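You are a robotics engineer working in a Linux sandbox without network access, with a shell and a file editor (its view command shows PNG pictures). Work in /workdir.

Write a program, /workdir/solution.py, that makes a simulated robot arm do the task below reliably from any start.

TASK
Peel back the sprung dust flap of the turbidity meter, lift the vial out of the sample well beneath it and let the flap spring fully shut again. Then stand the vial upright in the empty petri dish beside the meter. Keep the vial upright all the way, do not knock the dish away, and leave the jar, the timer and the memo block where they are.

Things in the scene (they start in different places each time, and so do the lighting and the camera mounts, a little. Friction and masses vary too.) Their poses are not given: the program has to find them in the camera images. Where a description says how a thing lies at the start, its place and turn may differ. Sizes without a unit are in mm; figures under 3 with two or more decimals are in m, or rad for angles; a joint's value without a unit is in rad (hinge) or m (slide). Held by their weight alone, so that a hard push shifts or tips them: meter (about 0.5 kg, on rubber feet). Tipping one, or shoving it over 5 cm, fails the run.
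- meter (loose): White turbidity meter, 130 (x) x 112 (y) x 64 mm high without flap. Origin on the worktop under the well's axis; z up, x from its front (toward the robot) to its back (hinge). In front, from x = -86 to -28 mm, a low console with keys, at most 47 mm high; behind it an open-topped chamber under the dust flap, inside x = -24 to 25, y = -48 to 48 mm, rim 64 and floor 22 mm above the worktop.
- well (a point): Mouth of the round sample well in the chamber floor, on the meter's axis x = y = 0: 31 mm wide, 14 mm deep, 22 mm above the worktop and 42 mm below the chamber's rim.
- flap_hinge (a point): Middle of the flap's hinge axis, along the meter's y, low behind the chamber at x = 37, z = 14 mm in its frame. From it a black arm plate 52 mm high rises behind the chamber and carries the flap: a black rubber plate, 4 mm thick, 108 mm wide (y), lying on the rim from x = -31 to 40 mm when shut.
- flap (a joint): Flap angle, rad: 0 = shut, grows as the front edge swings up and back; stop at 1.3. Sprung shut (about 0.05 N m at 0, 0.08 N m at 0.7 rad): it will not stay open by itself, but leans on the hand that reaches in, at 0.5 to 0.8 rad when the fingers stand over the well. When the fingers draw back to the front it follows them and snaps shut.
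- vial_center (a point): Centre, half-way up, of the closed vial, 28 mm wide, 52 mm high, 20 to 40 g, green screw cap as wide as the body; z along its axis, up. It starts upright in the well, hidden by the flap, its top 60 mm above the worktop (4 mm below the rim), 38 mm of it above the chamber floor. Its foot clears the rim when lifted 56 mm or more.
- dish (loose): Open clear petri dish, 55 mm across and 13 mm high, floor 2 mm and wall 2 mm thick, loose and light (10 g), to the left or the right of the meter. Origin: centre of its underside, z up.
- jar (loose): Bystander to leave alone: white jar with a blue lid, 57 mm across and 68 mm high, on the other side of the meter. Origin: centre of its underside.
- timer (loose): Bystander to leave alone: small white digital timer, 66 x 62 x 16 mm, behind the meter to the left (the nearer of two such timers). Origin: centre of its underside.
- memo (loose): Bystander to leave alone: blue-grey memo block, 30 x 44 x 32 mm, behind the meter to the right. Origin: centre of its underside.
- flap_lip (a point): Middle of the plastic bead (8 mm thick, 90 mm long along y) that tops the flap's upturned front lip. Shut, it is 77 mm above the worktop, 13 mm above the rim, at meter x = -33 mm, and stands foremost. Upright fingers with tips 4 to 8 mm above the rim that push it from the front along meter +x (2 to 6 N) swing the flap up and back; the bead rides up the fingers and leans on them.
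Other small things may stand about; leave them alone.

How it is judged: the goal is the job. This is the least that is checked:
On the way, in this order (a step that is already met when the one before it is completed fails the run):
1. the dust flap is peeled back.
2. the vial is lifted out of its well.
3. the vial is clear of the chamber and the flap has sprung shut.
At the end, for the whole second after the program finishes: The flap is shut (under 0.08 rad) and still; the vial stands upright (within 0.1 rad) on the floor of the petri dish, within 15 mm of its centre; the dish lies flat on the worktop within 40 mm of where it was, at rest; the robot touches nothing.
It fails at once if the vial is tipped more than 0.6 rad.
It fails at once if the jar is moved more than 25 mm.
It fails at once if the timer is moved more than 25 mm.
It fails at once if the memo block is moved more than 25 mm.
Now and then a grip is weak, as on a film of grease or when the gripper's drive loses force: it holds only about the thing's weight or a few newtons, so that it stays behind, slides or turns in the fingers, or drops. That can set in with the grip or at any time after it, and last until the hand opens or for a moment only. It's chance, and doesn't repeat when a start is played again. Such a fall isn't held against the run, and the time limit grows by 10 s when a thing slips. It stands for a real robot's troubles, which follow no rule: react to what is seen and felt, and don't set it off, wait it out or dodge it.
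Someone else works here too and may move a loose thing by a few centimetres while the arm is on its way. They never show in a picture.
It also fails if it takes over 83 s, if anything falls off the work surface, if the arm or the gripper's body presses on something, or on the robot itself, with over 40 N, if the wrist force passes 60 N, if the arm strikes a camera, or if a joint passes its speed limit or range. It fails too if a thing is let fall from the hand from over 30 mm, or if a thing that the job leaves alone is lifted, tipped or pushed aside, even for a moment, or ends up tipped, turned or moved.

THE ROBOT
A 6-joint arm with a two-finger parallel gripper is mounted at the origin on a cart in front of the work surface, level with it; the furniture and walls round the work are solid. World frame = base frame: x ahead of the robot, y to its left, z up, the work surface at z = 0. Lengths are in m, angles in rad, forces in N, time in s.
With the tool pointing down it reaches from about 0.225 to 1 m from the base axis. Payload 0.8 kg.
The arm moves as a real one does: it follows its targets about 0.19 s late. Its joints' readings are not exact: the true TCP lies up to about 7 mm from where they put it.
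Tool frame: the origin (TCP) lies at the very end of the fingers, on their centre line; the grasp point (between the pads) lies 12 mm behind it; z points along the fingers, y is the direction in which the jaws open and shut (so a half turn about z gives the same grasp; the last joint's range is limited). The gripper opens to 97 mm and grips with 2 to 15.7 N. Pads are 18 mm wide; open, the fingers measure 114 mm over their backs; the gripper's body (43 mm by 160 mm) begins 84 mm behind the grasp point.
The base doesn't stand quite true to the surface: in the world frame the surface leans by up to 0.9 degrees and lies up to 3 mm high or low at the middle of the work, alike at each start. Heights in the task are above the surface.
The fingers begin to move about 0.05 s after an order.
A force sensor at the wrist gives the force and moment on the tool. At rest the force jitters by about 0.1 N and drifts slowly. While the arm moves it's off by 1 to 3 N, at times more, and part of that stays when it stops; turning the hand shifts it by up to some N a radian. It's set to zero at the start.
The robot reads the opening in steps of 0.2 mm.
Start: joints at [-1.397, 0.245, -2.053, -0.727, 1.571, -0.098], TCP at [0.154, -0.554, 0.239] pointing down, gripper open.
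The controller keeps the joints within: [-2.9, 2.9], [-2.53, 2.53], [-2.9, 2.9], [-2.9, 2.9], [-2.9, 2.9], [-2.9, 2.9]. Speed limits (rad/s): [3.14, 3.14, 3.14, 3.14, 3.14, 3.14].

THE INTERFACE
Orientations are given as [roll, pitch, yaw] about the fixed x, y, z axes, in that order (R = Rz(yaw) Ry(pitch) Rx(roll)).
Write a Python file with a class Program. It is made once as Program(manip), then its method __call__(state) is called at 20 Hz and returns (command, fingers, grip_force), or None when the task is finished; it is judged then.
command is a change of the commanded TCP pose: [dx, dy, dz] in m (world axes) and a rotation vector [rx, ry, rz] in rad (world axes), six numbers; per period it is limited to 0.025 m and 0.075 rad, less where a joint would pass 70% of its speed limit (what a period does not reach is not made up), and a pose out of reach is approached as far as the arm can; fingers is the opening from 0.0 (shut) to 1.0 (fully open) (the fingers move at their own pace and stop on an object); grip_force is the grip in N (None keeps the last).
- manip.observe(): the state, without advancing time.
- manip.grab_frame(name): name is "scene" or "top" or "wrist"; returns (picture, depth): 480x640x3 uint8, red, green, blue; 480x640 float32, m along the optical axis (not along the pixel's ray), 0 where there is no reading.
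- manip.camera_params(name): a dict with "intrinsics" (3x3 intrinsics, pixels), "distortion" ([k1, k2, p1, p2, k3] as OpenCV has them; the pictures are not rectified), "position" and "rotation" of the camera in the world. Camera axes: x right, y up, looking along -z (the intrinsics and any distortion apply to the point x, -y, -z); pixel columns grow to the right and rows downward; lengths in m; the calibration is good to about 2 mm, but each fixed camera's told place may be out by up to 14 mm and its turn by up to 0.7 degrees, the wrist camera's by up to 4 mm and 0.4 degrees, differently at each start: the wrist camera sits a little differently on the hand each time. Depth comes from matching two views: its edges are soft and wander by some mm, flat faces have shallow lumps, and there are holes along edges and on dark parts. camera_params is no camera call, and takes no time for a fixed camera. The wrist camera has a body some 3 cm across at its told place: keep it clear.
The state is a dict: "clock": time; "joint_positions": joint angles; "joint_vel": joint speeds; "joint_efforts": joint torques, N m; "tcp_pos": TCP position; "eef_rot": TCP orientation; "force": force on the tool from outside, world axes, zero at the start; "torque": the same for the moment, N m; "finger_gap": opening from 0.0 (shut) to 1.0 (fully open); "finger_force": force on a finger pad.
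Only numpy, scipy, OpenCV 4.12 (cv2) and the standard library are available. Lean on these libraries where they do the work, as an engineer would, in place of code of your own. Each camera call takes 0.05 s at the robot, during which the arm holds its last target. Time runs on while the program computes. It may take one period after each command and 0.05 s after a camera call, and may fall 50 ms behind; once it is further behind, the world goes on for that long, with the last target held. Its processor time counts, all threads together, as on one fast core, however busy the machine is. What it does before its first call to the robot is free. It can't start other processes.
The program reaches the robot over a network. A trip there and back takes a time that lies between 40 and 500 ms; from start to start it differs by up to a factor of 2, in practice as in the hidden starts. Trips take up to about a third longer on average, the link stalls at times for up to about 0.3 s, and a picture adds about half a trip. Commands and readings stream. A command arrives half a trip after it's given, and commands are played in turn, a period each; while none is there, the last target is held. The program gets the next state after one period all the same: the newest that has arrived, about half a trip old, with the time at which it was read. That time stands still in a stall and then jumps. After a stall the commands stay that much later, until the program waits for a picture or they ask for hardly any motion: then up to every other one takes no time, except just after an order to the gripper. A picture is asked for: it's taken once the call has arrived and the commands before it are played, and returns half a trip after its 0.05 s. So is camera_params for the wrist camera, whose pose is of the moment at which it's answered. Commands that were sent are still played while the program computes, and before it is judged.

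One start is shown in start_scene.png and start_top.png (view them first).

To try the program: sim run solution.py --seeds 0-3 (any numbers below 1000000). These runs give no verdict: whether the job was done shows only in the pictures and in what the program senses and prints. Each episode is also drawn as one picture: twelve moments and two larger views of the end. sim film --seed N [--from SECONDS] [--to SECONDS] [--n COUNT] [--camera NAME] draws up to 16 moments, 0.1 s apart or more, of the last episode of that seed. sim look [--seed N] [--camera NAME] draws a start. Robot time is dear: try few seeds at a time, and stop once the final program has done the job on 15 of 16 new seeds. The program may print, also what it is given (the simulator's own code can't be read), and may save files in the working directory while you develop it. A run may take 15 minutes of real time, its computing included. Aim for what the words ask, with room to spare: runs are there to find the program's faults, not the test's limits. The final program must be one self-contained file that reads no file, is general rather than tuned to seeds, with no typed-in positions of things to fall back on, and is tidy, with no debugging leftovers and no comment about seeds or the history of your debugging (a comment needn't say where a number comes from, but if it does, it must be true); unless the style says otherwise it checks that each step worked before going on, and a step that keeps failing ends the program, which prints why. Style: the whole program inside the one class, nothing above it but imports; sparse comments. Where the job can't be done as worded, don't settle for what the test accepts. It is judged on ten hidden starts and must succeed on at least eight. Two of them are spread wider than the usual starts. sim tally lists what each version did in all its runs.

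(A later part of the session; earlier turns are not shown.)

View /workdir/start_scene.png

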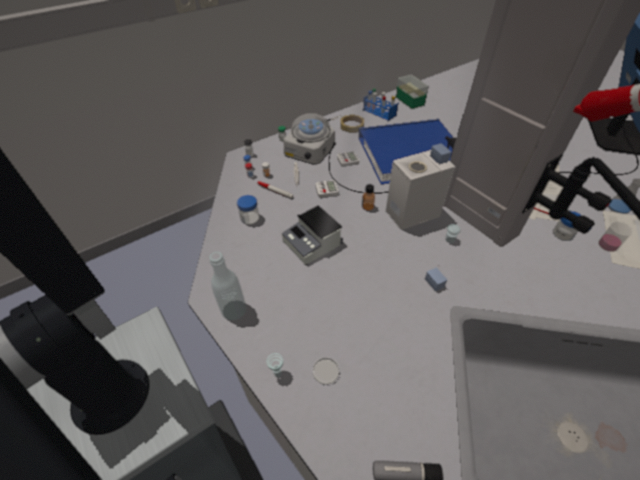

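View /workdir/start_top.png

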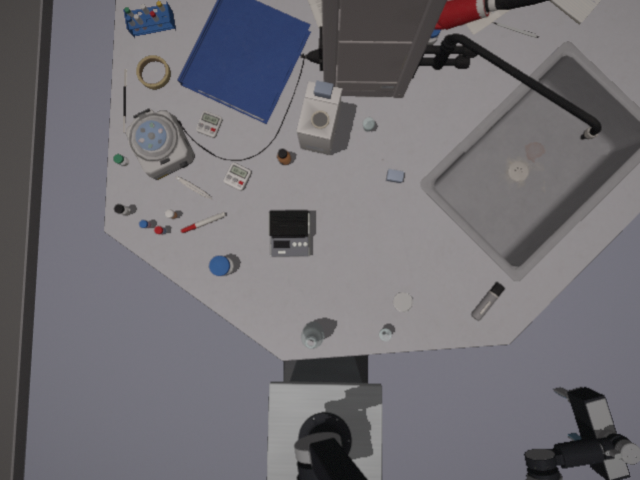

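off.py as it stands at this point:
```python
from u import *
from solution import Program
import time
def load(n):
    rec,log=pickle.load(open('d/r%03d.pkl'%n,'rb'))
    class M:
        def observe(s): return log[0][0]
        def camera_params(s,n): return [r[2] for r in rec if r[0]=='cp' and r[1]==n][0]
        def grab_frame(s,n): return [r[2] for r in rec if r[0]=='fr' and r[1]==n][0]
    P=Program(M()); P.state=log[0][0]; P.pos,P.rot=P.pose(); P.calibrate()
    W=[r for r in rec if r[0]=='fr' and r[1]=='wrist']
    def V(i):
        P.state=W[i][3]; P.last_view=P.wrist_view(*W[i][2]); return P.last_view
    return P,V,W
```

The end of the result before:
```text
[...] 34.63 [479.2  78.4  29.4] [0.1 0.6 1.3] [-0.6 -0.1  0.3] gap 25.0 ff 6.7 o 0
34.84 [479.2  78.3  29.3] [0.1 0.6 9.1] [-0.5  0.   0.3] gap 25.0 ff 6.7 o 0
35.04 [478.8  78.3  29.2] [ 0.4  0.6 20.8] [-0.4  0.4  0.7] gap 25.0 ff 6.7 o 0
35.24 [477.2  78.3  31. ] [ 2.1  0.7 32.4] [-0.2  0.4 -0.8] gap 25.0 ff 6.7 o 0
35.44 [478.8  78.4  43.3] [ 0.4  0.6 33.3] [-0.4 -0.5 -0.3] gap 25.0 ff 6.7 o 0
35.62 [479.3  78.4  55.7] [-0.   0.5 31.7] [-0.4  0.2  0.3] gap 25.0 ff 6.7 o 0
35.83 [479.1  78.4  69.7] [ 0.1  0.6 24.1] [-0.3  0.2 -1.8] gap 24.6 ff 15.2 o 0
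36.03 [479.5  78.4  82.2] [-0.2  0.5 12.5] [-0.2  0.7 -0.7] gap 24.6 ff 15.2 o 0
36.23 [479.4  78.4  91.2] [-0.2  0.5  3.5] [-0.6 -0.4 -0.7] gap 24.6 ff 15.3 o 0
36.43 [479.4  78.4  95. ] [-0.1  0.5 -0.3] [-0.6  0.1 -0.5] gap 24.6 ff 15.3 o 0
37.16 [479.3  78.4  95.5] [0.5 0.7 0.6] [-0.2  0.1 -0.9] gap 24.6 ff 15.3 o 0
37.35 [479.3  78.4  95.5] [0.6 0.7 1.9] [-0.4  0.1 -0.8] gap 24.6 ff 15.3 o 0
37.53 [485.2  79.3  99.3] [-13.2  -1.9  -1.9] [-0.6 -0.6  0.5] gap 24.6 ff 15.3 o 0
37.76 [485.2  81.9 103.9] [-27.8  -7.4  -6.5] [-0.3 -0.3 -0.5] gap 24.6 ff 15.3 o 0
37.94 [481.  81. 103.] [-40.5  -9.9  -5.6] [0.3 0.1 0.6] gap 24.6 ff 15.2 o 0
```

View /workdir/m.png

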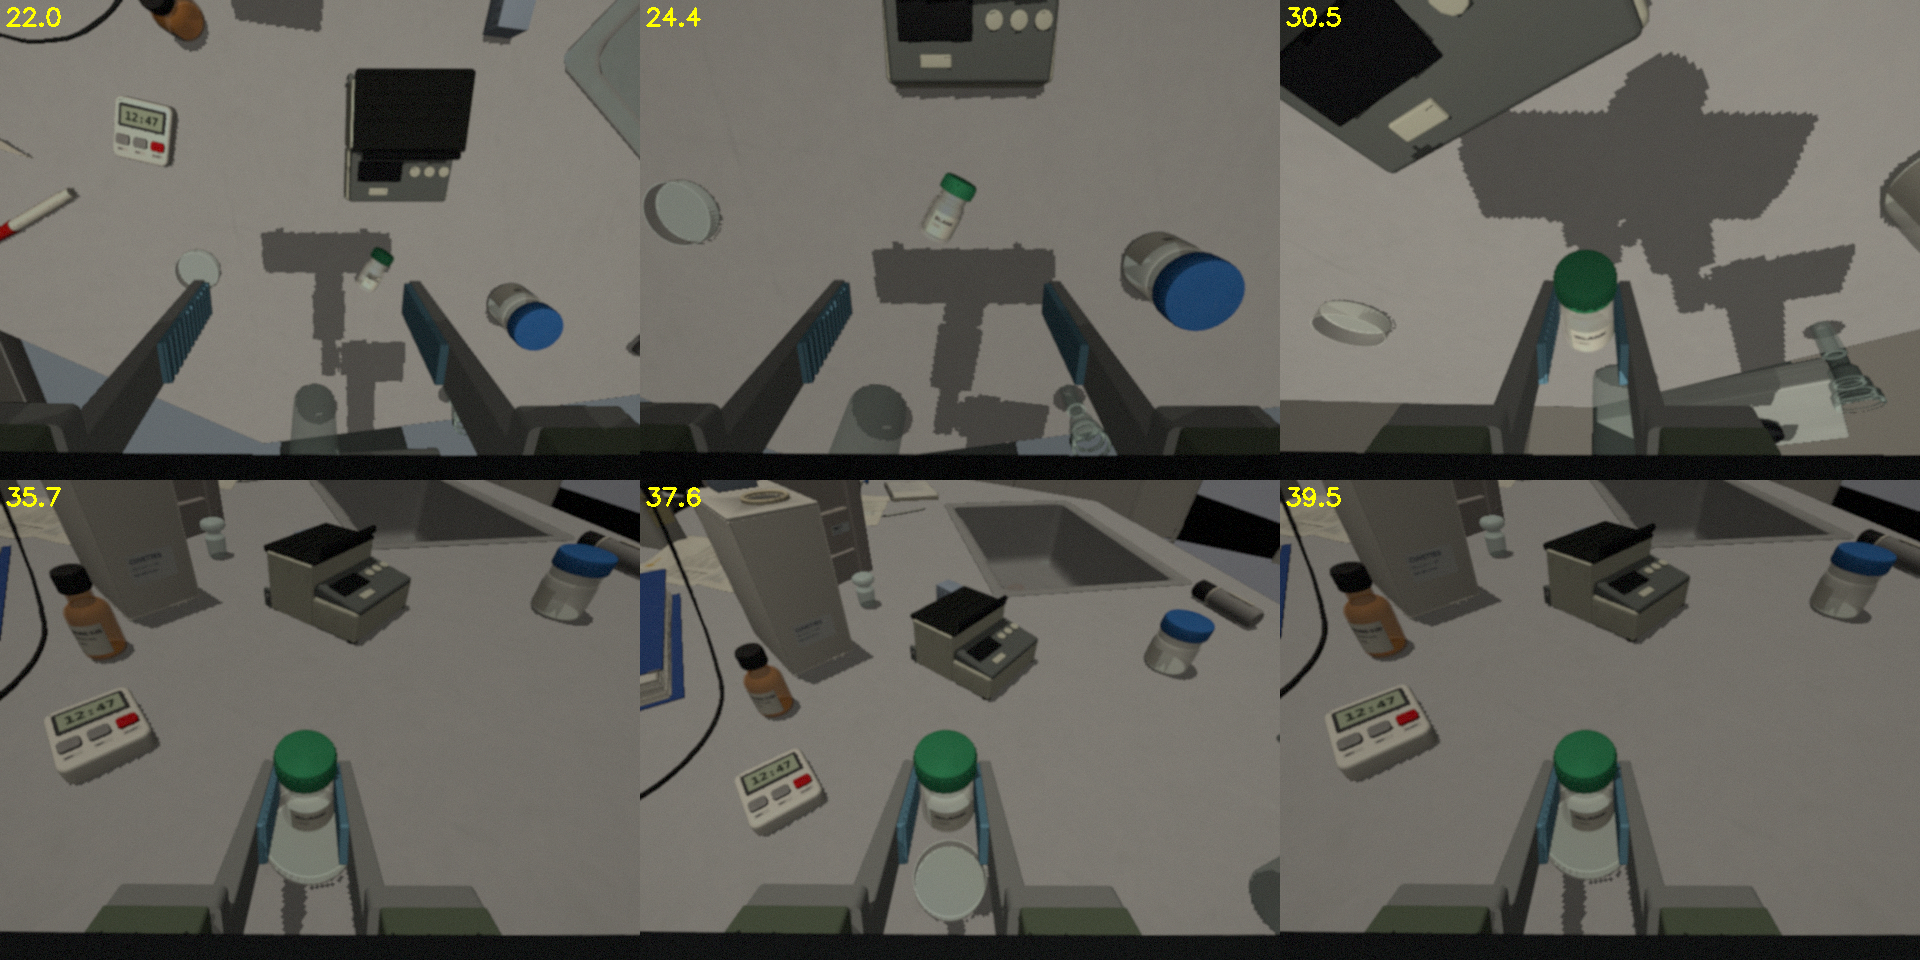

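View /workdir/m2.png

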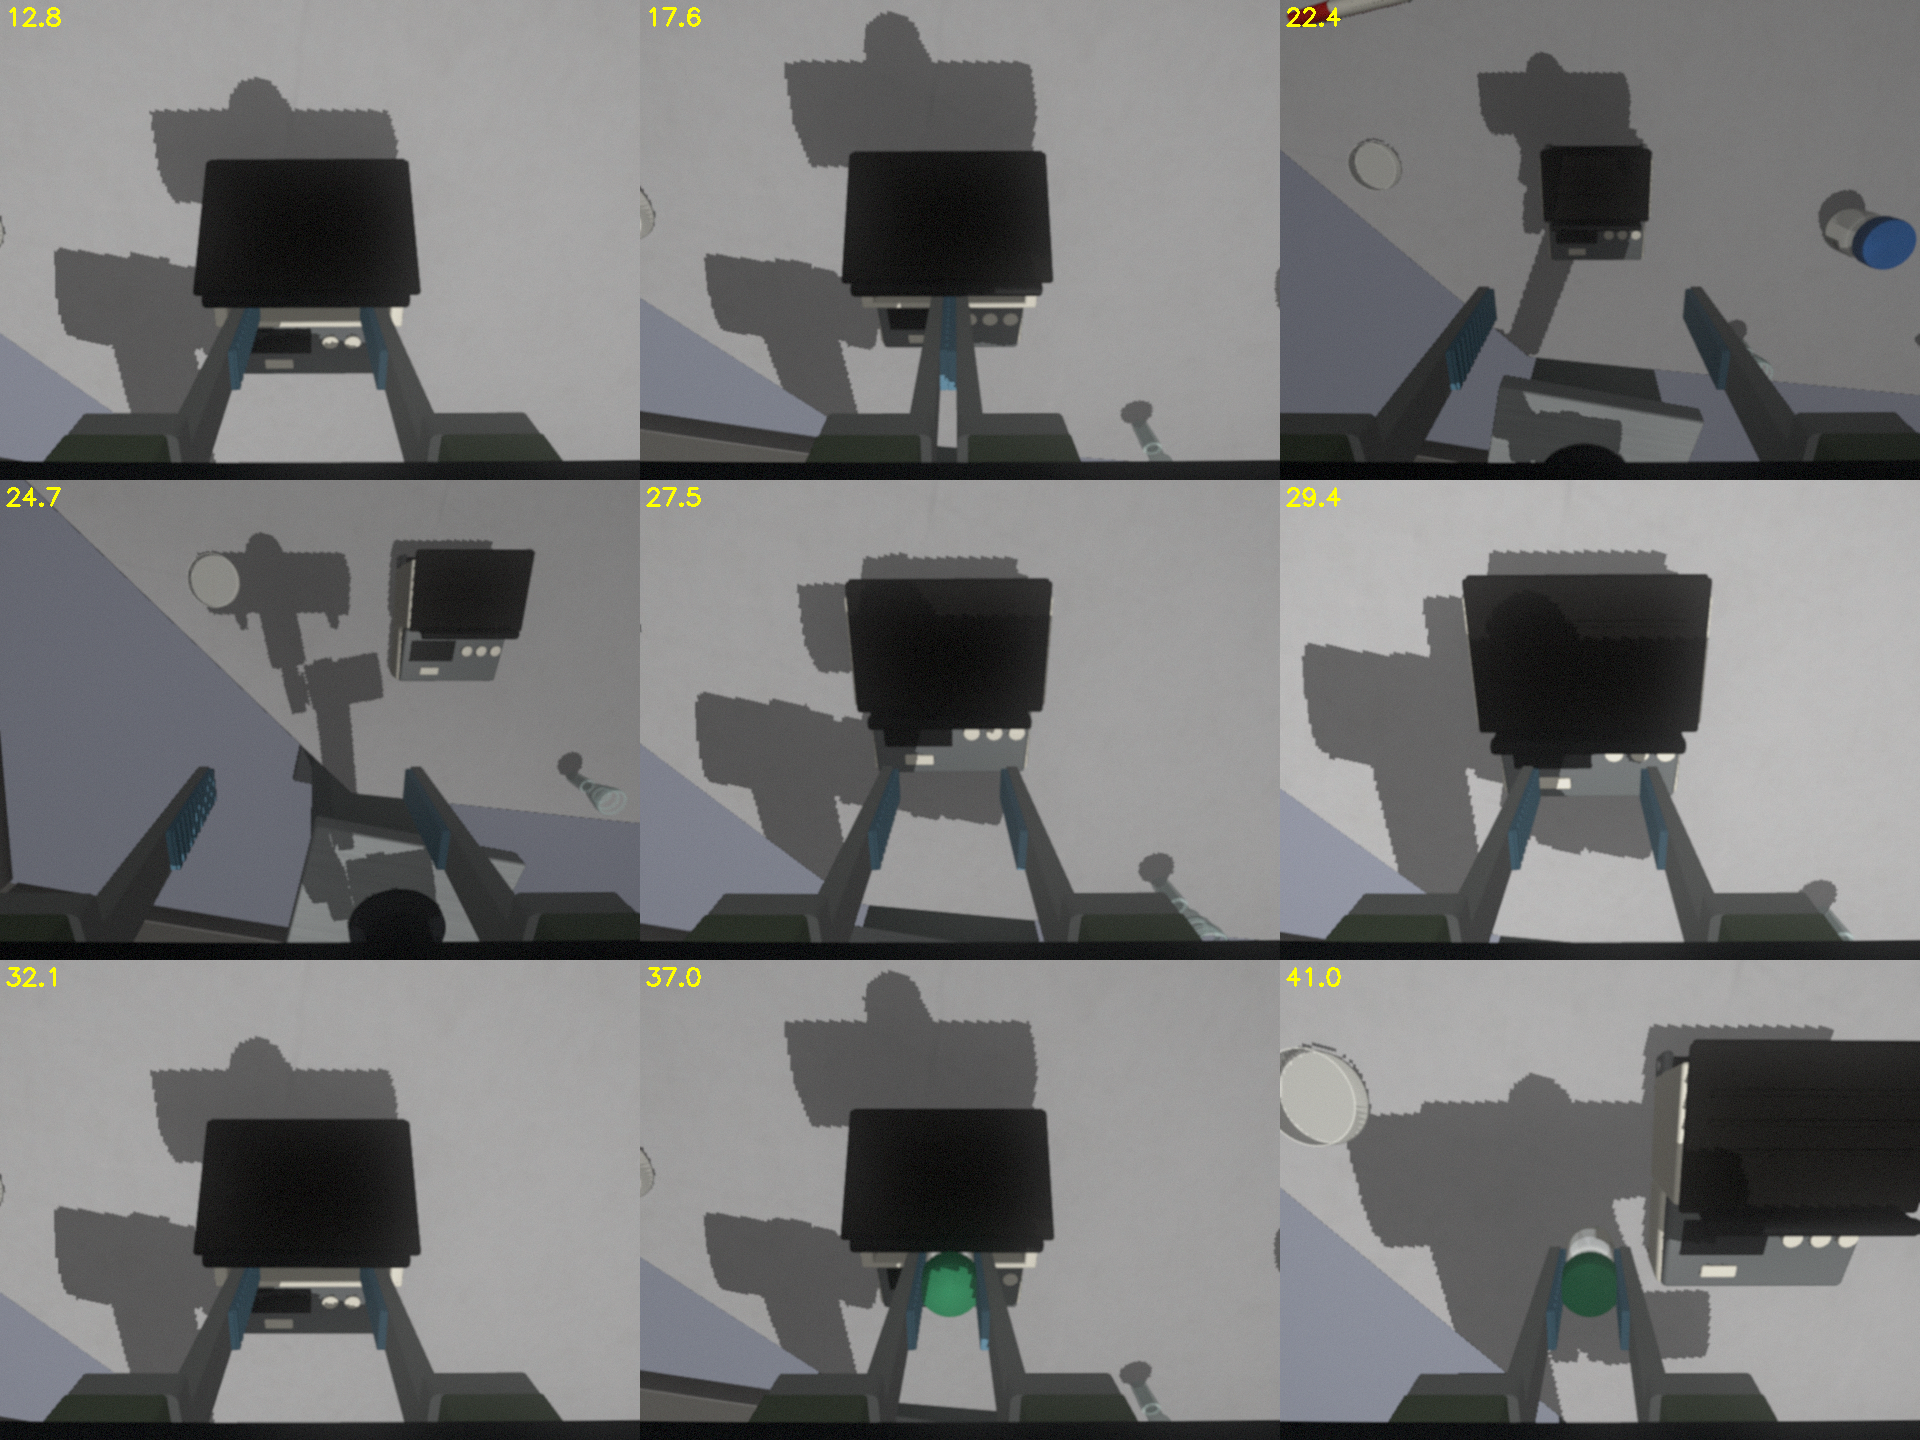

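```bash
cd /workdir; cat > a6.py <<'E'
from off import *
import io,contextlib
ims=[]
for n in (1,2,4,5,7,8,10,11,12,13,14,15):
  with contextlib.redirect_stdout(io.StringIO()):
    P,V,W=load(n); ov=P.top_view(); rough=P.find_meter(ov)
    P.meter=P.measure_meter(V(3),P.find_meter(V(3))); v=V(4)
  x,y,_=P.within(P.meter,v.points).T
  k=(abs(x-.05)<.045)&(abs(y)<.08)&(abs(v.height-.083)<.033)
  lifted = (abs(x - 0.025) < 0.02) & (abs(y) < 0.05) & (abs(v.height - 0.098) < 0.014)
  print(n,lifted.sum(),k.sum(),np.percentile(x[k],99).round(4),np.percentile(y[k],[1,99]).mean().round(4))
  if n in (2,7,12):
    P.map_clutter(ov,rough); a=P.clutter
    keep=ov.height>.016; h=np.zeros((400,400),np.float32); np.maximum.at(h,P.map_index(ov.points[keep,:2]),1.05*ov.height[keep]); b=cv2.dilate(h,np.ones((5,5)))
    f=lambda o:cv2.resize(cv2.applyColorMap(np.clip(o[110:270,90:310]*1200,0,255).astype(np.uint8),cv2.COLORMAP_TURBO)[::-1,::-1],None,fx=3,fy=3,interpolation=0)
    ims.append(np.vstack([f(a),f(b)])); print(a[125:150,150:175].max(),b[125:150,150:175].max(),a[125:150,200:225].max(),b[125:150,200:225].max())
cv2.imwrite('m.png',np.hstack(ims))
E
python3 a6.py
```

View /workdir/m.png

```text
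1 10578 26333 0.0699 0.0004
2 10530 26027 0.0698 0.0002
0.04572837 0.057285678 0.19126385 0.20077315
4 11399 27961 0.0699 0.0006
5 11047 27528 0.0698 0.0002
7 10826 26871 0.0688 0.0005
0.04722092 0.05703627 0.0 0.032168884
8 11158 27713 0.069 0.0007
10 11249 28325 0.069 0.0005
11 11129 28622 0.069 0.0005
12 10818 27738 0.0686 0.0007
0.050389927 0.05712492 0.0 0.0
13 11222 28417 0.0687 0.0006
14 11595 28826 0.0688 0.0007
15 11075 28425 0.0686 0.0003
```

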